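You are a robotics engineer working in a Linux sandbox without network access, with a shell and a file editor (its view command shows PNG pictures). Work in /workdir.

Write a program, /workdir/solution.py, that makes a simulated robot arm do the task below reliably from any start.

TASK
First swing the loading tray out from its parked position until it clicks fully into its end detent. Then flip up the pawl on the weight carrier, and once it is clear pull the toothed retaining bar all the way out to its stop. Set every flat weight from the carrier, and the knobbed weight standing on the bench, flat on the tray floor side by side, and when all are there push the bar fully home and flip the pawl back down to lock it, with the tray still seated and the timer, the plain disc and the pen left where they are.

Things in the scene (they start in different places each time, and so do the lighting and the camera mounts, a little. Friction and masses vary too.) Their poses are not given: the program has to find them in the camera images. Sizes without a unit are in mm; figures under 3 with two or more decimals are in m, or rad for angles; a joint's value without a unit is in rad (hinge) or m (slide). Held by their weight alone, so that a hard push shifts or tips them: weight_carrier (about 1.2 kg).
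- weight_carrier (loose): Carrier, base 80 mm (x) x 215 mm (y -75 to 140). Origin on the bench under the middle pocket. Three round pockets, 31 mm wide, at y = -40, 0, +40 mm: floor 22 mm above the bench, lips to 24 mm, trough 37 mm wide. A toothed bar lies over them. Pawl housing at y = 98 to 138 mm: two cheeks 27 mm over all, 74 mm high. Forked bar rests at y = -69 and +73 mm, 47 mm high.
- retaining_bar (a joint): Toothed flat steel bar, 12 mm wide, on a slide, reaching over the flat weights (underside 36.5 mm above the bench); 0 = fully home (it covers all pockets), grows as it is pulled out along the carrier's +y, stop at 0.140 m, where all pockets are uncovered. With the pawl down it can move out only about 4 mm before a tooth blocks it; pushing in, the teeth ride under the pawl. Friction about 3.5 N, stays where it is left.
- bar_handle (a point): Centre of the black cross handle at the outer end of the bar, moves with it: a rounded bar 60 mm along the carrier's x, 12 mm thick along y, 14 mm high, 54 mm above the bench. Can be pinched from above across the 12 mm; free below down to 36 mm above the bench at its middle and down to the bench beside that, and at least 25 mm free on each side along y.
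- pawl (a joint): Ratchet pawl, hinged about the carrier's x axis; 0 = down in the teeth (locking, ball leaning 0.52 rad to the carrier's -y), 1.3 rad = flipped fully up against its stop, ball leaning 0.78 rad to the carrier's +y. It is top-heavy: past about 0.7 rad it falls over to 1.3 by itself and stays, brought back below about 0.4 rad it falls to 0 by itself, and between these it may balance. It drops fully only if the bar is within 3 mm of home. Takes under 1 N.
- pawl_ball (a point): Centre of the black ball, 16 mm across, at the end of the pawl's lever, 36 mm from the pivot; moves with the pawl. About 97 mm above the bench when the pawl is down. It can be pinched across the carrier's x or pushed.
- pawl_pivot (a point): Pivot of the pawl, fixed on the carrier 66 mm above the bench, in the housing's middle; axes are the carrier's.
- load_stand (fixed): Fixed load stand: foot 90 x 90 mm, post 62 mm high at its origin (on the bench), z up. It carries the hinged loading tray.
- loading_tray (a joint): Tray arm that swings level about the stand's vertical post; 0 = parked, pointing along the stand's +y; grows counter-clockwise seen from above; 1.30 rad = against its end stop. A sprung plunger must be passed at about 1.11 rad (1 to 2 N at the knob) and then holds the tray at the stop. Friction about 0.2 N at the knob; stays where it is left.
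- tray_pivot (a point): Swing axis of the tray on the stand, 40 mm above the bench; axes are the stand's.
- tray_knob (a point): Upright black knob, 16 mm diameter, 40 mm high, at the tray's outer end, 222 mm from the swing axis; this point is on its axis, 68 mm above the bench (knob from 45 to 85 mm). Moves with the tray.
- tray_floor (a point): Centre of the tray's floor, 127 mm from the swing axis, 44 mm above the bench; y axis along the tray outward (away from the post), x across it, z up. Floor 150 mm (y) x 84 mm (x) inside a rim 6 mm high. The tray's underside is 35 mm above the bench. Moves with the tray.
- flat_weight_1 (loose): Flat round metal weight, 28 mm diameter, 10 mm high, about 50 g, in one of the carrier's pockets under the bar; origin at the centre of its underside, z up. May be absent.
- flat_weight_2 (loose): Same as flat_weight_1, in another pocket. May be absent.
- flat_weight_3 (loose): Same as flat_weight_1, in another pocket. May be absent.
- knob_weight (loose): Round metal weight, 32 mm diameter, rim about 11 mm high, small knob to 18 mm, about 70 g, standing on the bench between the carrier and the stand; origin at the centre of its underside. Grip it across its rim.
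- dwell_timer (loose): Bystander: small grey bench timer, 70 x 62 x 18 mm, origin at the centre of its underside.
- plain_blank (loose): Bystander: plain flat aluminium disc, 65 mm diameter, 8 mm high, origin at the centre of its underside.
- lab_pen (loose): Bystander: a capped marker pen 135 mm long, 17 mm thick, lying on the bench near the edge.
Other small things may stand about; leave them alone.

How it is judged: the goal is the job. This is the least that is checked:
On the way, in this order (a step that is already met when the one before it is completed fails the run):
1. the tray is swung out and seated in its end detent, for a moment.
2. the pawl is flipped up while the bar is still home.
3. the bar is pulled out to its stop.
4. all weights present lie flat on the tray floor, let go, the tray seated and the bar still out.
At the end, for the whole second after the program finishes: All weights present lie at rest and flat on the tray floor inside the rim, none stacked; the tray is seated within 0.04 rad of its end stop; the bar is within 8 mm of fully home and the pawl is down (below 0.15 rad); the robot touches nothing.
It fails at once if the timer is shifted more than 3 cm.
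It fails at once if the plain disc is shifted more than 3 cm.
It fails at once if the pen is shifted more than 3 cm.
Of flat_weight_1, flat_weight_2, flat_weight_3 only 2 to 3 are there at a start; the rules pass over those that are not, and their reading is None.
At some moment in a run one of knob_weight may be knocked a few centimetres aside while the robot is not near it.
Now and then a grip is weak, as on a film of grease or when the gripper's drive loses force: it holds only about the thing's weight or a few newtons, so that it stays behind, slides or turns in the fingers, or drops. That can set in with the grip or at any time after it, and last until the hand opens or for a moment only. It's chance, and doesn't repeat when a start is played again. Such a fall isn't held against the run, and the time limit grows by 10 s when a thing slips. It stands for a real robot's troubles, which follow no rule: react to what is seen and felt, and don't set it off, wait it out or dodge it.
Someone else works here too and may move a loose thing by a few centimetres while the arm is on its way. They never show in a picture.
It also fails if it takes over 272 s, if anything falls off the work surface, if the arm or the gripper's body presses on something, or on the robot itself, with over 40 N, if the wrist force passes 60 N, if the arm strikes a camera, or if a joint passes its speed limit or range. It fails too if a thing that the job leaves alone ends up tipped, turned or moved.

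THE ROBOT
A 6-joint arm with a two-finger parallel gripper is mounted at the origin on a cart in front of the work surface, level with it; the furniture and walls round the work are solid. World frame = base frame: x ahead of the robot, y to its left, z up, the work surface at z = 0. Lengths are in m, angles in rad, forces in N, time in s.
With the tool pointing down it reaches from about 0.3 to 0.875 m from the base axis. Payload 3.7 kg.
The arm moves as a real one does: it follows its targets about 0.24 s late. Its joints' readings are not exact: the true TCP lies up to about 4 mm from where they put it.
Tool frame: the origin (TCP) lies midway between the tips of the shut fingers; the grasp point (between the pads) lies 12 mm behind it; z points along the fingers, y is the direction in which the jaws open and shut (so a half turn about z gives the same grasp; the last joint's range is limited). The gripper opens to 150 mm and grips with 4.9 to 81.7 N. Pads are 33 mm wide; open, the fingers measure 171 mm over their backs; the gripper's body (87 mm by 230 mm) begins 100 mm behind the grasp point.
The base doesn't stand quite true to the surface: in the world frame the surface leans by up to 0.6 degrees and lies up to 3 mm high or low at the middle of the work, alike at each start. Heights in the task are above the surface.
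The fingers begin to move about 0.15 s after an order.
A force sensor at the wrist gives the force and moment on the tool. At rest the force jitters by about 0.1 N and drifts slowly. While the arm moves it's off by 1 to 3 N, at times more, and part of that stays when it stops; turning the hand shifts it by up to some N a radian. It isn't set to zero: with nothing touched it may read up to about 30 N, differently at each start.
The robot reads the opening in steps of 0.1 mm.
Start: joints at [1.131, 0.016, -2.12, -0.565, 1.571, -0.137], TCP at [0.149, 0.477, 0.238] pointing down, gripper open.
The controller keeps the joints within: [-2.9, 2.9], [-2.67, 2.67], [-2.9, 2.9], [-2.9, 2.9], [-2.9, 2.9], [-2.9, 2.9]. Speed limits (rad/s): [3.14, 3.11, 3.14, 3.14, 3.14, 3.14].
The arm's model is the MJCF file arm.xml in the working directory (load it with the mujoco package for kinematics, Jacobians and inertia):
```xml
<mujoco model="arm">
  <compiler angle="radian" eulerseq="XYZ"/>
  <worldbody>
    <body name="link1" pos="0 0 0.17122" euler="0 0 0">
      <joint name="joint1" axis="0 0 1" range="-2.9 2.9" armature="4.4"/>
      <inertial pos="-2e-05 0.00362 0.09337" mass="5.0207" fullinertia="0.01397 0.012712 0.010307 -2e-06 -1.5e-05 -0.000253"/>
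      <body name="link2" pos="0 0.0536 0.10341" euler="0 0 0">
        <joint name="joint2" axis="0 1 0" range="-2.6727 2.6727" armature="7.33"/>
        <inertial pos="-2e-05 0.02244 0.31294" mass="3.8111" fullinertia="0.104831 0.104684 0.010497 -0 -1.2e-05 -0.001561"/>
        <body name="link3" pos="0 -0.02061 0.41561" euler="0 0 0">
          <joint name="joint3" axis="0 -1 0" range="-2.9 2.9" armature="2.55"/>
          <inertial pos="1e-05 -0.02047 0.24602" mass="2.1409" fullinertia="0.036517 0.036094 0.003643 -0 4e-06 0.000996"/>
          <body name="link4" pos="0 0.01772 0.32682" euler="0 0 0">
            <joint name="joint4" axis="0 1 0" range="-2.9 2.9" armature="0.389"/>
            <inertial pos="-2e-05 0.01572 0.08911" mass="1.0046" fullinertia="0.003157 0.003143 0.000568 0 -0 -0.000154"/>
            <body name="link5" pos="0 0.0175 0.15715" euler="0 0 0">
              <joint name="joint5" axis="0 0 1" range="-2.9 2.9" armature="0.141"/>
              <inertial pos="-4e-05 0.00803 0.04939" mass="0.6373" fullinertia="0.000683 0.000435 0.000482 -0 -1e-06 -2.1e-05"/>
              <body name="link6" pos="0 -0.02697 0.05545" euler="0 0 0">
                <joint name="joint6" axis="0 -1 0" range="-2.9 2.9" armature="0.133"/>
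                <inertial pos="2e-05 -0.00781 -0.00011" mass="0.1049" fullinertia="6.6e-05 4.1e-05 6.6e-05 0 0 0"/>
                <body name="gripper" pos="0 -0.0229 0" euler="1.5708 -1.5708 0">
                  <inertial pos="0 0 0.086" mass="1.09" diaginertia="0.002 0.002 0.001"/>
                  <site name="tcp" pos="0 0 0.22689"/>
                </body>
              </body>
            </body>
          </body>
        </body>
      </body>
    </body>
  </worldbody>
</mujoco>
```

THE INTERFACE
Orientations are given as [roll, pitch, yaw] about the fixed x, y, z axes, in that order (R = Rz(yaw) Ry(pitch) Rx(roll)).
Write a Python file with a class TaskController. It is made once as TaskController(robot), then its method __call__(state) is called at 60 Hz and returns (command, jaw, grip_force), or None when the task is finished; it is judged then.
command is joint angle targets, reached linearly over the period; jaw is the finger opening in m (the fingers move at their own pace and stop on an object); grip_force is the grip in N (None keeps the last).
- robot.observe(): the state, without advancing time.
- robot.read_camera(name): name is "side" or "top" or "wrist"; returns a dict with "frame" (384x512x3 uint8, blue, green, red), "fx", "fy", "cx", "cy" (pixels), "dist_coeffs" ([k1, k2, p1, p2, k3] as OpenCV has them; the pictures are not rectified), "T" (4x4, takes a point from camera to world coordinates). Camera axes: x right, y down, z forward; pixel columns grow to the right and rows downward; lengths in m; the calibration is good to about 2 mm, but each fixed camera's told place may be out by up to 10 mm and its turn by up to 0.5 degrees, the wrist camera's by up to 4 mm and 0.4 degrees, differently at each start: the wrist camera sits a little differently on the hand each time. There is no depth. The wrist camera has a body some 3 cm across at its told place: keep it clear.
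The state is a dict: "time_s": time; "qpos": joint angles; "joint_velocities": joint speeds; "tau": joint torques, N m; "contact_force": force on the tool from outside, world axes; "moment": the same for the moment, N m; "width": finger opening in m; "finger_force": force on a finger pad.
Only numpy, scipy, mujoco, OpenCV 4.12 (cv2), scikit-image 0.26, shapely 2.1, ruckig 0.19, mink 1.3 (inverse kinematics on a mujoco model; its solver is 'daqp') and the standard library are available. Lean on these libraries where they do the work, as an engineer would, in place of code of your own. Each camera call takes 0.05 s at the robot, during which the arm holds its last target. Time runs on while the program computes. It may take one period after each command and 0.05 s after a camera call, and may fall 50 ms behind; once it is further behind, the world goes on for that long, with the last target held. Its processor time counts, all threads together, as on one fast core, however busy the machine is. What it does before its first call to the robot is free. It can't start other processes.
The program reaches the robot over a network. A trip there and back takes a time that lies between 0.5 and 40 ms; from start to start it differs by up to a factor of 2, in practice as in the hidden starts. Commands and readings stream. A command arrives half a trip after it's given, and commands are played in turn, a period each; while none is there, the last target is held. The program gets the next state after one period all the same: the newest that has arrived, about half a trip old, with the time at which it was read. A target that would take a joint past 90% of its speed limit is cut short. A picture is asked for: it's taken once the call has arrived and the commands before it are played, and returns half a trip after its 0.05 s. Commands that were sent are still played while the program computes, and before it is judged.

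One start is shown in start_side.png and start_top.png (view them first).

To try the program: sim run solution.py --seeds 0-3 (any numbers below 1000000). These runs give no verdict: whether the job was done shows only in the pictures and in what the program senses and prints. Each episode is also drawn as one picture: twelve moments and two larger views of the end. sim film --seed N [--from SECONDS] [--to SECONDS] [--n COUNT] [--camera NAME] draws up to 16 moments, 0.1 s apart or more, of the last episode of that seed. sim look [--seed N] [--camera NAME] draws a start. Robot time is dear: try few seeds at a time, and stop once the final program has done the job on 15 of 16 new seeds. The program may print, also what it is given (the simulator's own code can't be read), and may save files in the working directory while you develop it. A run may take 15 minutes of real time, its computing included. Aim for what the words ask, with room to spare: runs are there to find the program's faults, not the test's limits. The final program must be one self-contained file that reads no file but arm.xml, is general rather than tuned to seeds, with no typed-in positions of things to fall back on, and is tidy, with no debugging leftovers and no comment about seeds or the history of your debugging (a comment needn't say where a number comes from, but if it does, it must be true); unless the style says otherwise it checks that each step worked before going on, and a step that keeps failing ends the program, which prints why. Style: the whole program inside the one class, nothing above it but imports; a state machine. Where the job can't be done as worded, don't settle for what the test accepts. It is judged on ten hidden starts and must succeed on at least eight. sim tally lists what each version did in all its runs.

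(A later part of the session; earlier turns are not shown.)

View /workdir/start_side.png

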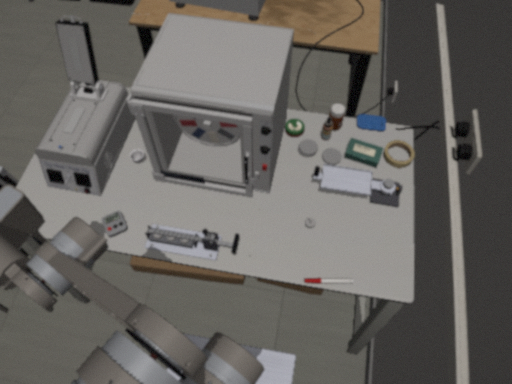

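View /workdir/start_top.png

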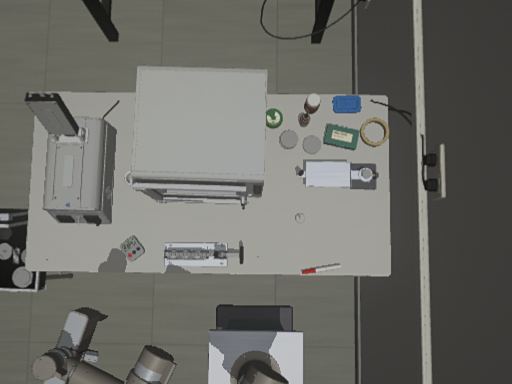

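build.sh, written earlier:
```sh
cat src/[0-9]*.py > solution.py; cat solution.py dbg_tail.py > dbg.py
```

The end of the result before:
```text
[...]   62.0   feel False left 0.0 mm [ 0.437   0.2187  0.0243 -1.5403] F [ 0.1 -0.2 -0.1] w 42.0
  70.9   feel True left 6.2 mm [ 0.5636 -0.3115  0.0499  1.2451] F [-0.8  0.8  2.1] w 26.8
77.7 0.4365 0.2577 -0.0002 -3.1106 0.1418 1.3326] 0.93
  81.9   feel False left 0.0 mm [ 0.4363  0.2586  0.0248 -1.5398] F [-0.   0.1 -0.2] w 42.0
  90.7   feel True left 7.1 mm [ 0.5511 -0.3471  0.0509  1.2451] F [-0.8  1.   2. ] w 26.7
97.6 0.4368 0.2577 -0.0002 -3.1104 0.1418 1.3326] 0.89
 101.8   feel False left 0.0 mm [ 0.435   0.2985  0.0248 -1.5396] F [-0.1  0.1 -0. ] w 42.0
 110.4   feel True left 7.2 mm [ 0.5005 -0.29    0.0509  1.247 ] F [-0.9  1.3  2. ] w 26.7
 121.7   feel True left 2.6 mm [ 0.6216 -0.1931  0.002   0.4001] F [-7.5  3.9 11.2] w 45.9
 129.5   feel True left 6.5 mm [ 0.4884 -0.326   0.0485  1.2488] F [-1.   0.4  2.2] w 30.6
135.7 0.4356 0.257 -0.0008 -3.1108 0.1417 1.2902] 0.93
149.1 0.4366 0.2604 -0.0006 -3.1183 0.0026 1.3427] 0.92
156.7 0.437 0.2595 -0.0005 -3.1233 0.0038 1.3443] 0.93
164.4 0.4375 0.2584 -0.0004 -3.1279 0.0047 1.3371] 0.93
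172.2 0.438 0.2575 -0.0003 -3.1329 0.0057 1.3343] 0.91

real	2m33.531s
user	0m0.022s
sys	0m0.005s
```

```bash
cd /workdir; python3 lg.py 00447 144 147.5 9;echo; python3 lg.py 00447 151.3 155 9; echo; python3 lg.py 00447 47 50.5 12; grep -A6 "inspect" d/60719.txt | tail -22; python3 - <<'E'
from off import *
a=load('60719')[0];b=load('00447')[0]
f=lambda s,x:min(s,key=lambda v:abs(v['t']-x))
mont([draw(v) for v in (f(a,132),f(b,172))],2)
E
```

View /workdir/m.png

```text
144.02 push bar cmd 436.8 62.8 46.3 0.03 act 437.4 58.0 47.1 F -0.5 -4.1 7.5 w 11.7 ff 69.9
144.17 push bar cmd 436.8 62.8 46.2 0.03 act 437.4 60.3 47.0 F -1.2 -3.9 9.0 w 11.7 ff 69.9
144.32 push bar cmd 436.8 62.8 46.2 0.03 act 437.4 61.2 47.0 F -1.2 -3.9 10.3 w 11.7 ff 69.9
144.47 push bar cmd 436.7 63.2 46.2 0.03 act 437.4 61.5 47.0 F -1.4 -3.7 10.6 w 11.7 ff 69.9
144.62 push bar cmd 436.7 64.3 46.2 0.03 act 437.4 61.8 47.0 F -1.4 -3.8 10.5 w 11.7 ff 69.9
144.77 push bar cmd 436.7 65.3 46.2 0.03 act 437.4 62.5 47.0 F -1.5 -4.1 9.8 w 11.7 ff 69.9
144.92 push bar cmd 436.6 66.4 46.2 0.03 act 437.3 63.5 47.0 F -1.4 -3.7 9.4 w 11.7 ff 69.9
145.07 push bar cmd 436.6 67.4 46.2 0.03 act 437.3 64.5 47.0 F -1.2 -3.9 9.5 w 11.7 ff 69.9
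145.22 push bar cmd 436.6 68.5 46.2 0.03 act 437.3 65.5 47.0 F -1.3 -3.8 9.6 w 11.7 ff 69.9
145.37 push bar cmd 436.5 69.5 46.2 0.03 act 437.3 66.6 47.0 F -1.5 -4.1 10.1 w 11.7 ff 69.9
145.52 push bar cmd 436.5 70.5 46.1 0.03 act 437.3 67.6 47.0 F -1.3 -4.1 9.9 w 11.7 ff 69.9
145.67 push bar cmd 436.5 70.8 46.1 0.03 act 437.2 68.7 46.9 F -1.6 -3.9 9.8 w 11.7 ff 69.9
145.82 push bar cmd 437.2 69.3 47.0 0.03 act 437.2 69.3 46.9 F -1.5 -3.8 9.9 w 11.7 ff 69.9
145.97 push bar cmd 437.2 69.3 47.6 0.03 act 437.3 69.4 46.9 F -2.6 -3.9 13.5 w 11.7 ff 69.9
146.12 push bar cmd 437.2 69.3 48.2 0.03 act 437.3 69.4 47.0 F 0.2 -2.9 6.5 w 11.7 ff 69.9
146.27 push bar cmd 437.2 69.3 48.4 0.03 act 436.8 69.6 47.0 F 1.5 -1.3 1.2 w 12.0 ff 15.0
146.42 push bar cmd 437.2 69.3 48.4 0.03 act 436.2 69.8 47.2 F -0.1 -0.5 -0.2 w 18.9 ff 0.0
146.57 push bar cmd 437.2 69.3 49.1 0.03 act 436.5 69.6 47.7 F -0.1 -0.4 -0.2 w 21.9 ff 0.0
146.72 push bar cmd 437.2 69.3 55.9 0.03 act 436.7 69.5 48.5 F 0.2 -0.2 -0.5 w 22.0 ff 0.0
146.87 push bar cmd 437.2 69.3 62.7 0.03 act 436.7 69.4 52.3 F 0.0 0.2 -0.9 w 22.0 ff 0.0
147.02 push bar cmd 437.2 69.3 63.4 0.03 act 437.6 69.3 59.0 F -0.5 -0.3 -0.1 w 22.0 ff 0.0
147.17 push bar cmd 437.2 69.3 69.0 0.03 act 437.6 69.3 62.3 F 0.1 -0.1 -0.5 w 22.0 ff 0.0
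147.32 push bar cmd 437.2 69.3 87.5 0.03 act 436.5 69.3 65.5 F -0.2 -0.0 -0.9 w 22.0 ff 0.0
147.47 push bar cmd 437.2 69.3 110.2 0.03 act 436.5 69.3 77.1 F 0.1 -0.5 -0.7 w 22.0 ff 0.0

151.31 push bar cmd 436.2 67.5 47.0 0.02 act 435.8 67.8 53.2 F 0.2 0.5 -0.1 w 26.0 ff 0.0
151.46 push bar cmd 436.2 67.5 47.0 0.02 act 436.1 67.7 49.0 F -0.2 0.5 -0.3 w 26.0 ff 0.0
151.61 push bar cmd 436.2 67.5 47.0 0.02 act 436.6 67.6 48.2 F -0.2 0.1 0.0 w 26.0 ff 0.0
151.76 push bar cmd 436.2 67.5 47.0 0.02 act 436.5 67.6 47.7 F -0.0 0.3 -0.1 w 26.0 ff 0.0
151.91 push bar cmd 436.2 67.5 47.0 0.02 act 436.4 67.6 47.3 F -0.1 0.2 -0.0 w 22.2 ff 0.0
152.06 push bar cmd 436.2 67.5 47.0 0.02 act 436.3 67.7 47.2 F -1.1 2.3 2.0 w 11.7 ff 70.0
152.21 push bar cmd 436.2 67.5 46.8 0.02 act 436.3 67.7 47.2 F -1.8 2.0 3.5 w 11.7 ff 70.0
152.36 push bar cmd 436.2 67.5 46.6 0.02 act 436.4 67.7 47.1 F -2.7 2.3 5.9 w 11.7 ff 70.0
152.51 push bar cmd 436.2 67.5 46.5 0.02 act 436.5 67.7 47.1 F -3.3 2.1 7.7 w 11.7 ff 70.0
152.66 push bar cmd 436.2 67.5 46.5 0.02 act 436.5 67.7 47.0 F -4.0 2.0 8.9 w 11.7 ff 70.0
152.81 push bar cmd 436.2 67.5 46.5 0.02 act 436.6 67.6 47.0 F -4.3 2.0 9.7 w 11.7 ff 70.0
152.96 push bar cmd 436.2 67.5 46.5 0.02 act 436.6 67.6 47.0 F -4.4 1.9 10.0 w 11.7 ff 70.0
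153.11 push bar cmd 436.2 67.5 46.5 0.02 act 436.6 67.6 47.0 F -4.5 1.8 10.2 w 11.7 ff 70.0
153.26 push bar cmd 436.2 68.5 46.5 0.02 act 436.6 67.6 47.0 F -4.5 1.9 10.2 w 11.7 ff 70.0
153.41 push bar cmd 436.2 69.5 46.5 0.02 act 436.6 67.6 47.0 F -4.4 1.2 10.6 w 11.7 ff 70.0
153.56 push bar cmd 436.6 67.6 47.3 0.02 act 436.5 67.7 47.0 F -2.7 -0.9 10.5 w 11.7 ff 70.0
153.71 push bar cmd 436.6 67.6 47.9 0.02 act 436.5 67.7 47.0 F -2.7 -0.7 10.0 w 11.7 ff 70.0
153.86 push bar cmd 436.6 67.6 48.5 0.02 act 436.4 67.7 47.2 F 0.1 1.4 3.4 w 11.7 ff 70.0
154.01 push bar cmd 436.6 67.6 48.5 0.02 act 435.9 67.6 47.3 F 1.2 1.3 -2.1 w 12.0 ff 15.0
154.16 push bar cmd 436.6 67.6 48.5 0.02 act 436.1 67.4 47.8 F 0.2 0.1 -0.1 w 21.3 ff 0.0
154.31 push bar cmd 436.6 67.6 51.4 0.02 act 436.3 67.5 48.3 F -0.0 -0.0 -0.2 w 21.9 ff 0.0
154.46 push bar cmd 436.6 67.6 59.8 0.02 act 436.1 67.5 49.7 F 0.1 -0.2 -0.1 w 22.0 ff 0.0
154.61 push bar cmd 436.6 67.6 63.5 0.02 act 436.5 67.6 55.4 F 0.1 0.3 -0.1 w 22.0 ff 0.0
154.76 push bar cmd 436.6 67.6 64.5 0.02 act 437.2 67.6 61.1 F -0.1 0.2 0.3 w 22.0 ff 0.0
154.91 push bar cmd 436.6 67.6 75.7 0.02 act 436.5 67.6 63.2 F 0.0 -0.0 -0.3 w 22.0 ff 0.0

47.01 pull bar cmd 441.0 -63.6 45.9 0.04 act 440.9 -62.2 46.1 F -1.1 3.6 4.7 w 11.7 ff 70.0
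47.21 pull bar cmd 441.0 -63.6 45.8 0.04 act 441.0 -63.4 46.0 F -1.1 3.7 4.9 w 11.7 ff 70.0
47.41 pull bar cmd 441.0 -64.6 45.7 0.04 act 441.0 -63.7 45.8 F -0.7 4.0 5.2 w 11.7 ff 70.0
47.61 pull bar cmd 441.1 -66.0 45.6 0.04 act 441.0 -64.5 45.7 F -0.9 3.9 5.3 w 11.7 ff 70.0
47.81 pull bar cmd 441.1 -67.4 45.6 0.04 act 441.0 -65.8 45.7 F -0.9 3.7 5.3 w 11.7 ff 70.0
48.01 pull bar cmd 441.2 -68.8 45.5 0.04 act 441.1 -67.1 45.6 F -1.3 3.9 5.5 w 11.7 ff 70.0
48.21 pull bar cmd 441.2 -70.2 45.4 0.04 act 441.2 -68.5 45.6 F -1.2 3.8 5.6 w 11.7 ff 70.0
48.41 pull bar cmd 441.3 -71.6 45.4 0.04 act 441.2 -69.9 45.5 F -1.0 4.2 5.3 w 11.7 ff 70.0
48.61 pull bar cmd 441.3 -71.6 45.3 0.04 act 441.3 -71.1 45.5 F -0.7 4.4 5.6 w 11.7 ff 70.0
48.81 pull bar cmd 441.4 -71.3 46.0 0.04 act 441.4 -71.4 45.4 F -0.6 3.9 5.7 w 11.7 ff 70.0
49.01 pull bar cmd 441.4 -71.3 46.8 0.04 act 441.3 -71.5 45.3 F -0.4 2.9 5.9 w 11.7 ff 70.0
49.21 pull bar cmd 441.4 -71.3 47.6 0.04 act 441.2 -71.4 45.8 F 0.2 4.3 4.6 w 11.7 ff 70.0
49.41 pull bar cmd 441.4 -71.3 48.1 0.04 act 441.0 -71.5 46.8 F 0.0 3.6 3.1 w 12.0 ff 15.0
49.61 pull bar cmd 441.4 -71.3 48.1 0.04 act 440.7 -72.0 47.4 F 0.1 0.1 -0.3 w 20.5 ff 0.0
49.81 pull bar cmd 441.4 -71.3 51.8 0.04 act 441.0 -71.7 47.9 F -0.0 -0.1 -0.1 w 21.9 ff 0.0
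50.01 pull bar cmd 441.4 -71.3 62.1 0.04 act 440.9 -71.5 51.4 F 0.1 0.2 -0.2 w 22.0 ff 0.0
50.21 pull bar cmd 441.4 -71.3 63.4 0.04 act 441.8 -71.7 59.8 F -0.5 -0.0 -0.2 w 22.0 ff 0.0
50.41 pull bar cmd 441.4 -71.3 77.4 0.04 act 441.1 -71.5 63.1 F -0.2 -0.0 -0.3 w 22.0 ff 0.0
  93.1 shot 14
  93.1   fit _tray_shape [ 0.6883 -0.3501  0.0055 -0.0019  0.0008  0.0022  1.2928]  0.74
  93.1   w flat [ 0.5935 -0.3434  0.0496] 0.83 [ 0.604  -0.3066  0.0496] 0.81
  93.1   w knobbed [ 0.593  -0.3407  0.0496] 0.58 [ 0.6019 -0.3049  0.0496] 0.56 [ 0.6203 -0.3306  0.0496] 0.40
  93.1 ==> choose
  94.6 ==> view pockets
--
 110.7 ==> inspect tray
 112.5 shot 17
 112.5   fit _tray_shape [ 0.6884 -0.35    0.0055 -0.0019  0.0008  0.0022  1.2939]  0.75
 112.5   w flat [ 0.5935 -0.3434  0.0496] 0.86 [ 0.604  -0.3066  0.0496] 0.84 [ 0.5401 -0.2892  0.0496] 0.83
 112.5   w knobbed [ 0.5913 -0.3423  0.0496] 0.63 [ 0.6019 -0.3049  0.0496] 0.51 [ 0.5382 -0.2872  0.0496] 0.45
 112.5 ==> choose
 114.0 ==> search
--
 130.6 ==> inspect tray
 132.4 shot 20
 132.4   fit _tray_shape [ 0.6884 -0.3498  0.0055 -0.0019  0.0008  0.0022  1.2947]  0.75
 132.4   w flat [ 0.5936 -0.3434  0.0496] 0.88 [ 0.604  -0.3066  0.0496] 0.83 [ 0.5299 -0.3257  0.0496] 0.83 [ 0.5404 -0.2893  0.0496] 0.83
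 132.4   w knobbed [ 0.5301 -0.3255  0.0496] 0.90 [ 0.5913 -0.3422  0.0496] 0.64 [ 0.602  -0.3047  0.0496] 0.52 [ 0.5382 -0.2872  0.0496] 0.48 [ 0.6198 -0.3306  0.0496] 0.48
 132.4 ==> choose
 133.8 ==> push bar
```

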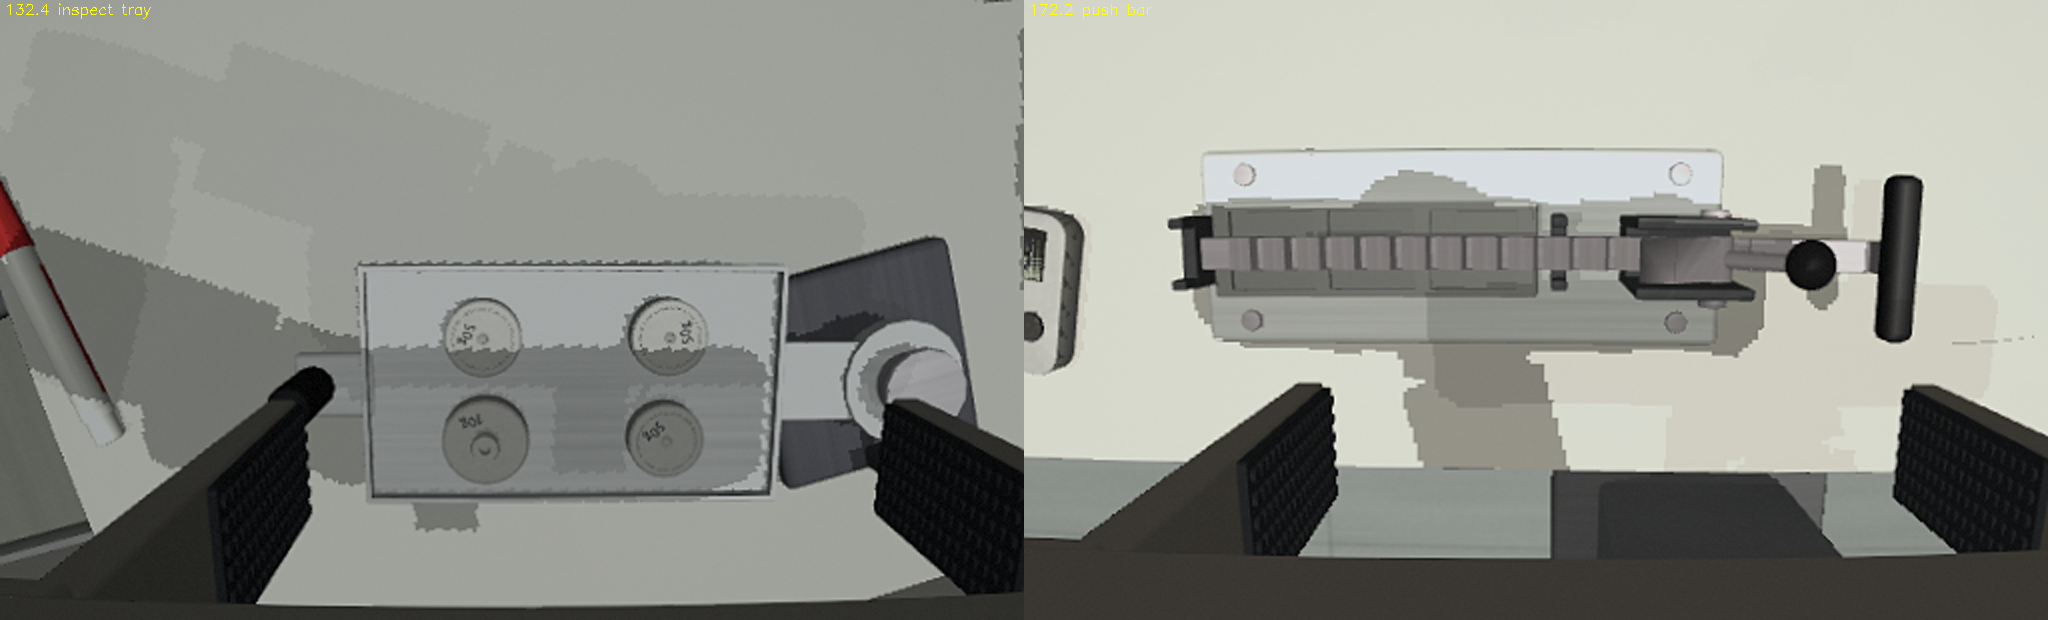

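```bash
cd /workdir; python3 - <<'E'
from ed import *
rep("sliding = -mean @ way","sliding = max(-mean @ way, 3.5)")
rep("BEAR_DOWN = (10.0, 7.5)","BEAR_DOWN = (16.0, 7.0)")
rep("0.125, 0.1905, 0.054","0.125, 0.1913, 0.054")
rep("tips = [0.005, self.HANDLE_Y + bar,","tips = [0.005, self.HANDLE_Y + bar - 0.001,")
rep("at(goal + way * 0.004), 0.007","at(goal + (0.004 if way > 0 else -0.007)), 0.007")
rep("np.linalg.norm(forces[-1]) > 25","np.linalg.norm(forces[-1]) > 30")
E
sh build.sh; cat > t2.py <<'E'
from off import *
import glob,sys
T=[];F=[]
for f in glob.glob('d/[0-9][0-9][0-9][0-9][0-9].pkl'):
    sh,log,top=pickle.load(open(f,'rb'))
    for i,s in enumerate(sh):
        if s['state'] not in('inspect tray','search','view pockets','push bar'): continue
        v=use(s)
        if s['state']=='inspect tray': c,r,K=t._floor_pose()[:3],.09,t.RADIUS
        elif s['state']=='search': c,r,K=np.r_[s['tool'][:2,3]+[.05,0],.003],.16,t.RADIUS
        else: c,r,K=t._to_world(t.carrier,[0,.03,.022]),.12,['flat']
        W=t._distinct([w for k in K for w in t._find_weights(v,k,c,r)])
        print(f[2:7],i,s['state'][:7],' '.join('%s%.2f'%(w['kind'][0],w['score']) for w in W))
E
python3 t2.py | sort -k3,3 | column -c 200
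```

```text
bash: column: command not found
```

```bash
cd /workdir; python3 t2.py | sort -k3,3 | paste - - -
```

```text
00447 11 inspect f0.81	00447 14 inspect f0.88 f0.80	00447 17 inspect f0.85 f0.82 f0.79
00447 20 inspect k0.90 f0.83 f0.83 f0.77	11676 12 inspect f0.85	11676 15 inspect f0.88 f0.83
11676 18 inspect f0.87 f0.86 f0.78	11676 21 inspect k0.93 f0.89 f0.87 f0.77	12491 11 inspect f0.79
12491 14 inspect f0.77 f0.75	12491 17 inspect k0.80 f0.77 f0.72	42379 11 inspect f0.85
42379 14 inspect f0.85 f0.83	42379 17 inspect f0.86 f0.84 f0.75	42379 20 inspect k0.85 f0.84 f0.84 f0.71
59275 11 inspect f0.74	59275 14 inspect f0.77 f0.71	59275 17 inspect k0.81 f0.75 f0.74
60719 11 inspect f0.84	60719 14 inspect f0.83 f0.81	60719 17 inspect f0.86 f0.84 f0.83
60719 20 inspect k0.90 f0.88 f0.85 f0.83 k0.48	00447 21 push ba 	00447 22 push ba 
00447 23 push ba 	00447 24 push ba 	00447 25 push ba 
11676 22 push ba f0.41	11676 23 push ba 	12491 18 push ba 
12491 19 push ba 	42379 21 push ba 	42379 22 push ba 
59275 18 push ba 	59275 19 push ba 	60719 21 push ba 
60719 22 push ba 	00447 18 search f0.94 f0.78	11676 19 search k0.82 k0.80 k0.79
12491 15 search k0.76	42379 18 search f0.90 k0.83 k0.81 k0.45	59275 15 search k0.86 k0.67
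60719 18 search k0.86 k0.85 f0.84	00447 12 view po f0.97 f0.88	00447 15 view po f0.86
00447 9 view po f0.97 f0.83	11676 10 view po f0.96 f0.93 f0.70	11676 13 view po f0.95 f0.92
11676 16 view po f0.91	12491 12 view po f0.95	12491 9 view po f0.95 f0.50
42379 12 view po f0.91 f0.82	42379 15 view po f0.79	42379 9 view po f0.94 f0.80
59275 12 view po f0.96	59275 9 view po f0.96 f0.44	60719 12 view po f0.96 f0.93
60719 15 view po f0.96	60719 9 view po f0.97 f0.94 f0.66
```

```bash
cd /workdir; python3 - <<'E'
from ed import *
rep('if weight["score"] > 0.4), key','if weight["score"] > 0.56), key')
rep('return [weight for weight in self._distinct(found) if weight["score"] > 0.5]','return self._distinct(found)')
rep('''        kept = []
        for weight in sorted(weights, key=lambda weight: -weight["score"]):''','''        """Keeps the clearest match at each place. The knobbed weight's bevel fits a flat weight too, so it leads."""
        kept = []
        for weight in sorted(weights, key=lambda weight: -weight["score"] - 0.08 * (weight["kind"] == "knobbed")):''')
rep('[0.02, self.in_pockets[0]["pocket"], self.TRAVEL_Z]','[0.02, -0.02, self.TRAVEL_Z]')
rep("Looks at the pockets from above the next one, and takes","Looks into the pockets and takes")
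rep('''            if 0.023 < self.sensed["width"] < 0.034:
''','''            if 0.023 < self.sensed["width"] < 0.034:
                weight["kind"] = "knobbed" if self.sensed["width"] > 0.0285 else "flat"
''')
E
cat > inj_tail.py <<'E'

Base2=TaskController
class TaskController(Base2):
    """test harness: lets the weight fall at set times after the carry starts"""
    PLAN=@PLAN@
    n=-1;t0=None
    def _enter(s,st):
        if st=='carry': s.n+=1; s.t0=s.sensed['time_s']
        super()._enter(st)
    def __call__(s,st):
        r=super().__call__(st)
        d=s.PLAN.get(s.n)
        if r is not None and d is not None and 0<st['time_s']-s.t0-d<0.3: return r[0],0.034,r[2]
        return r
E
cat > inj.sh <<'E'
(cat dbg.py; sed "s/@PLAN@/$2/" inj_tail.py) > inj$1.py; sim run inj$1.py --seeds $1
E
sh build.sh; sh inj.sh 5 "{0:0.25,2:1.9}" > o1 & sh inj.sh 7 "{0:1.55,2:2.9}" > o2 & wait; cat o1 o2;  for f in $(ls -tr d/*.txt|tail -2); do echo $f; awk '$1>50' $f | grep -vE "shot|_tray_shape" | cut -c1-150; done
```

```text
seed 5: ran (191.21 s, 15.5 s of it while the program computed)
  peaks (forces smoothed over 0.04 s; joint_speed as a share of its limit): {'wrist_N': 20.47, 'joint_speed': 0.66}; upsets: ['knob_weight knocked at 26.7 s']
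  printed:
    log 00447
    The weight slipped out of the hand.
    The weight slipped out of the hand.
    Finished: 4 weights on the tray, bar home, pawl down.
    carrier [ 0.438   0.2586 -3.1179  0.0001 -0.0007] from [0.4346 0.2626] stand [ 0.6461 -0.3587 -0.053   1.3022] {'the pockets are not empty': 4, 'not all weights are on the tray': 6}
seed 5 drawn, picture: /workdir/pics/film_12_5.png
1 run
seed 7: ran (178.68 s, 17.27 s of it while the program computed)
  peaks (forces smoothed over 0.04 s; joint_speed as a share of its limit): {'wrist_N': 17.18, 'joint_speed': 0.67}; upsets: ['knob_weight knocked at 13.2 s']
  printed:
    log 15540
    The weight slipped out of the hand.
    The weight slipped out of the hand.
    Giving up in state 'search': a weight is nowhere to be seen after 1 tries.
    carrier [ 0.4283  0.2644 -3.0989  0.141   1.2898] from [0.4279 0.2672] stand [ 0.6577 -0.3405  0.0854  1.2957] {'the pockets are not empty': 4, 'not all weights are on the tray': 5, 'a weight is nowhere to be seen': 2}
seed 7 drawn, picture: /workdir/pics/film_13_7.png
1 run
d/15540.txt
  52.3   fit _carrier_shape [ 0.4261  0.2639 -0.0019  0.0069 -0.0027 -3.0995  0.141   1.2898]  0.94
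  52.3   w flat [0.4259 0.2653 0.0201] 0.94 [0.4246 0.3055 0.0201] 0.92 [0.428  0.2254 0.0201] 0.89
  52.3 ==> choose
  52.5 ==> view pockets
  54.5   fit _carrier_shape [ 0.4283  0.2645 -0.0014  0.0069 -0.0027 -3.0989  0.141   1.2898]  0.92
  54.5   w flat [0.4299 0.2256 0.0206] 0.87 [0.4281 0.2655 0.0206] 0.87 [0.4265 0.3055 0.0206] 0.87
  54.5 ==> approach
  56.7   w flat [0.4288 0.2252 0.0206] 0.93
  59.4   feel True left 6.7 mm [ 0.4289  0.2252  0.0313 -1.5282] F [-1.3 -0.8  5.1] w 0.5
  59.8 ==> grip
  62.1   feel False left 0.0 mm [ 0.4288  0.2252  0.0243 -1.5281] F [ 0.1 -0.  -0.2] w 42.0
  63.1 ==> carry
  67.2 ==> inspect tray
  68.3 ==> choose
  69.7 ==> view pockets
  72.9   fit _carrier_shape [ 0.4283  0.2644 -0.0004  0.0069 -0.0027 -3.0991  0.141   1.2898]  0.93
  72.9   w flat [0.428  0.2654 0.0216] 0.89 [0.4266 0.3052 0.0216] 0.86
  72.9 ==> approach
  74.9   w flat [0.4278 0.2651 0.0216] 0.96
  74.9 ==> grip
  77.2   feel False left 0.0 mm [ 0.4278  0.2651  0.0246 -1.5283] F [-0.2  0.2 -0.1] w 42.0
  78.2 ==> carry
  82.2 ==> place
  85.8   feel True left 7.5 mm [ 0.5694 -0.3045  0.0504  1.3735] F [-0.   0.7  2.2] w 26.7
  86.3 ==> inspect tray
  88.1   w flat [ 0.5698 -0.3043  0.05  ] 0.79
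  88.1 ==> choose
  89.6 ==> view pockets
  92.7   fit _carrier_shape [ 0.4283  0.2644 -0.0002  0.0069 -0.0027 -3.099   0.141   1.2898]  0.93
  92.7   w flat [0.4266 0.3052 0.0218] 0.85
  92.7 ==> approach
  94.8   w flat [0.4269 0.305  0.0218] 0.92
  94.8 ==> grip
  97.1   feel False left 0.0 mm [ 0.4269  0.305   0.0248 -1.5282] F [ 0.1  0.3 -0.2] w 42.0
  98.1 ==> carry
 102.2 ==> inspect tray
 103.3   w flat [ 0.5699 -0.3043  0.05  ] 0.78
 103.3 ==> choose
 104.8 ==> view pockets
 107.9   fit _carrier_shape [ 0.4283  0.2644 -0.0001  0.0069 -0.0027 -3.0989  0.141   1.2898]  0.94
 107.9 ==> choose
 108.2 ==> search
 111.0   w flat [ 0.4789 -0.1591  0.0039] 0.65 [ 0.488  -0.0979  0.0039] 0.58
 111.0   w knobbed [ 0.4811 -0.1584  0.0039] 0.71
 111.0 ==> approach
 113.5   w knobbed [ 0.4801 -0.1581  0.0039] 0.80
 113.5 ==> grip
 116.8   feel True left 3.1 mm [ 0.4801 -0.1581  0.0021  0.4   ] F [-6.   3.6 10.5] w 45.9
 118.5 ==> carry
 120.7 ==> place
 124.4   feel True left 7.2 mm [ 0.5618 -0.3415  0.0484  1.3779] F [-0.6  0.7  1.3] w 29.6
 124.9 ==> inspect tray
 126.7   w flat [ 0.5698 -0.3043  0.05  ] 0.78
 126.7   w knobbed [ 0.5629 -0.3416  0.05  ] 0.73
 126.7 ==> choose
 128.2 ==> search
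 130.0   w flat [ 0.4867 -0.0986  0.0039] 0.59
 130.0 ==> approach
 132.8   w flat [ 0.4889 -0.0984  0.0039] 0.73
 132.8 ==> grip
 136.7   feel True left 2.6 mm [ 0.489  -0.0983  0.0015  1.5001] F [-5.4  2.2 11.5] w 42.0
 138.3 ==> carry
 140.6 ==> place
 144.3   feel True left 6.9 mm [ 0.5043 -0.2915  0.0481  1.3791] F [-0.4  0.4  2.3] w 26.9
 144.8 ==> inspect tray
 146.6   w flat [ 0.5698 -0.3043  0.05  ] 0.78 [ 0.5043 -0.2915  0.05  ] 0.77
 146.6   w knobbed [ 0.5628 -0.3416  0.05  ] 0.79
 146.6 ==> choose
 148.1 ==> search
 151.4   w flat [ 0.4851 -0.3085  0.0046] 0.76 [ 0.5609 -0.3198  0.0046] 0.59
 153.1   w flat [ 0.5094 -0.2947  0.0047] 0.83
 160.1 ==> inspect tray
 163.5   w flat [ 0.5698 -0.3042  0.05  ] 0.78 [ 0.5046 -0.2916  0.05  ] 0.74
 163.5   w knobbed [ 0.5629 -0.3416  0.05  ] 0.80
 163.5 ==> choose
 165.0 ==> search
 168.2   w flat [ 0.4849 -0.3085  0.0046] 0.74 [ 0.561  -0.3198  0.0046] 0.57
 170.0   w flat [ 0.5094 -0.2947  0.0047] 0.80
 177.0 ==> park
 177.3 ==> done
d/00447.txt
  50.4 ==> pull bar
  52.7   fit _carrier_shape [ 0.4357  0.2586 -0.0021  0.008  -0.0034 -3.11    0.1411  1.2937]  0.93
  52.7   w flat [0.4368 0.2202 0.0199] 0.97 [0.4361 0.2602 0.0199] 0.97 [0.4342 0.2999 0.0199] 0.94
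  52.7 ==> choose
  53.0 ==> view pockets
  55.0   fit _carrier_shape [ 0.4367  0.2595 -0.002   0.008  -0.0034 -3.11    0.1411  1.2937]  0.91
  55.0   w flat [0.4359 0.3007 0.02  ] 0.96 [0.4362 0.2604 0.02  ] 0.94 [0.4378 0.2188 0.02  ] 0.92
  55.0 ==> approach
  57.1   w flat [0.4374 0.2205 0.02  ] 0.92
  59.8   feel True left 7.3 mm [ 0.4375  0.2205  0.0313 -1.5392] F [-1.3 -0.4  4.2] w 0.5
  60.1 ==> grip
  62.5   feel False left 0.0 mm [ 0.4374  0.2205  0.0243 -1.5392] F [-0.2  0.2  0.1] w 42.0
  63.5 ==> carry
  67.5 ==> inspect tray
  68.6 ==> choose
  70.1 ==> view pockets
  73.2   fit _carrier_shape [ 0.4367  0.2595 -0.0005  0.008  -0.0034 -3.1099  0.1411  1.2937]  0.91
  73.2   w flat [0.4378 0.2181 0.0215] 0.94 [0.4362 0.2603 0.0215] 0.93 [0.4358 0.3002 0.0215] 0.88
  73.2 ==> approach
  75.4   w flat [0.4373 0.2198 0.0215] 0.91
  75.4 ==> grip
  77.8   feel False left 0.0 mm [ 0.4373  0.2198  0.0245 -1.5391] F [ 0.1 -0.   0.1] w 42.0
  78.8 ==> carry
  82.8 ==> place
  86.7   feel True left 6.3 mm [ 0.5633 -0.3112  0.0501  1.2449] F [-0.7  1.1  2.1] w 26.8
  87.2 ==> inspect tray
  89.0   w flat [ 0.5638 -0.3111  0.0508] 0.75
  89.0 ==> choose
  90.4 ==> view pockets
  93.6   fit _carrier_shape [ 0.4367  0.2595 -0.0004  0.008  -0.0034 -3.1099  0.1411  1.2937]  0.90
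  93.6   w flat [0.4361 0.2602 0.0216] 0.93 [0.4358 0.3002 0.0216] 0.89
  93.6 ==> approach
  95.6   w flat [0.4365 0.2604 0.0216] 0.90
  95.6 ==> grip
  97.9   feel False left 0.0 mm [ 0.4365  0.2604  0.0246 -1.5392] F [-0.1 -0.2  0.2] w 42.0
  98.9 ==> carry
 103.0 ==> inspect tray
 104.1   w flat [ 0.5638 -0.3111  0.0508] 0.74
 104.1 ==> choose
 105.6 ==> view pockets
 108.7   fit _carrier_shape [ 0.4367  0.2594 -0.0003  0.008  -0.0034 -3.11    0.1411  1.2937]  0.91
 108.7   w flat [0.4359 0.3003 0.0217] 0.89
 108.7 ==> approach
 110.7   w flat [0.4351 0.3002 0.0217] 0.92
 110.7 ==> grip
 113.0   feel False left 0.0 mm [ 0.4351  0.3002  0.0247 -1.5392] F [0.2 0.1 0.3] w 42.0
 114.0 ==> carry
 118.2 ==> place
 121.9   feel True left 7.2 mm [ 0.5511 -0.347   0.0511  1.248 ] F [-0.7  1.1  2. ] w 26.7
 122.4 ==> inspect tray
 124.2   w flat [ 0.5515 -0.3476  0.0508] 0.83 [ 0.5638 -0.311   0.0508] 0.77
 124.2   w knobbed [ 0.5508 -0.345   0.0508] 0.65
 124.2 ==> choose
 125.7 ==> search
 127.5   w flat [0.5027 0.0969 0.0029] 0.70
 127.5 ==> approach
 130.0   w flat [0.5044 0.0969 0.0029] 0.72
 130.0 ==> grip
 134.2   feel True left 2.3 mm [0.4971 0.0939 0.0002 0.4   ] F [-6.8  0.2 11.2] w 42.0
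 135.9 ==> carry
 139.4 ==> place
 143.3   feel True left 6.3 mm [ 0.4979 -0.2976  0.0483  1.2487] F [-1.   0.2  2.4] w 26.9
 143.8 ==> inspect tray
 145.6   w flat [ 0.5001 -0.2915  0.0508] 0.83 [ 0.5515 -0.3476  0.0508] 0.82 [ 0.5638 -0.3111  0.0508] 0.74
 145.6   w knobbed [ 0.5528 -0.3454  0.0508] 0.56
 145.6 ==> choose
 147.1 ==> search
 148.8   w knobbed [ 0.6205 -0.1938  0.0044] 0.87 [ 0.4921 -0.3133  0.0044] 0.83
 148.8 ==> approach
 151.2   w knobbed [ 0.6215 -0.1932  0.0044] 0.80
 151.2 ==> grip
 154.6   feel True left 2.6 mm [ 0.6215 -0.1932  0.002   0.4001] F [-7.   3.5 10.4] w 45.9
 156.4 ==> carry
 158.6 ==> place
 162.4   feel True left 6.4 mm [ 0.4884 -0.326   0.0484  1.2488] F [-0.9  0.5  1.9] w 30.8
 162.9 ==> inspect tray
 164.7   w flat [ 0.5002 -0.2915  0.0508] 0.83 [ 0.5515 -0.3475  0.0508] 0.83 [ 0.5638 -0.3111  0.0508] 0.79 [ 0.4893 -0.3251  0.0508] 0.73
 164.7   w knobbed [ 0.4884 -0.3264  0.0508] 0.91 [ 0.5507 -0.345   0.0508] 0.61
 164.7 ==> choose
 166.2 ==> push bar
 168.7   fit _carrier_shape [ 0.4357  0.2585 -0.0009  0.008  -0.0034 -3.1103  0.141   1.2899]  0.93
 179.9 ==> push bar
 181.9   fit _carrier_shape [ 0.438   0.2585 -0.0005  0.008  -0.0034 -3.1178  0.0001  1.3433]  0.92
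 181.9 ==> lower pawl
 182.6   fit _carrier_shape [ 0.4381  0.2586 -0.0003  0.008  -0.0034 -3.1175  0.0001  1.3419]  0.92
 188.6 ==> lower pawl
 189.7   fit _carrier_shape [ 0.438   0.2586 -0.0004  0.008  -0.0034 -3.1179  0.0001 -0.0007]  0.94
 189.7 ==> park
 189.9 ==> done
```

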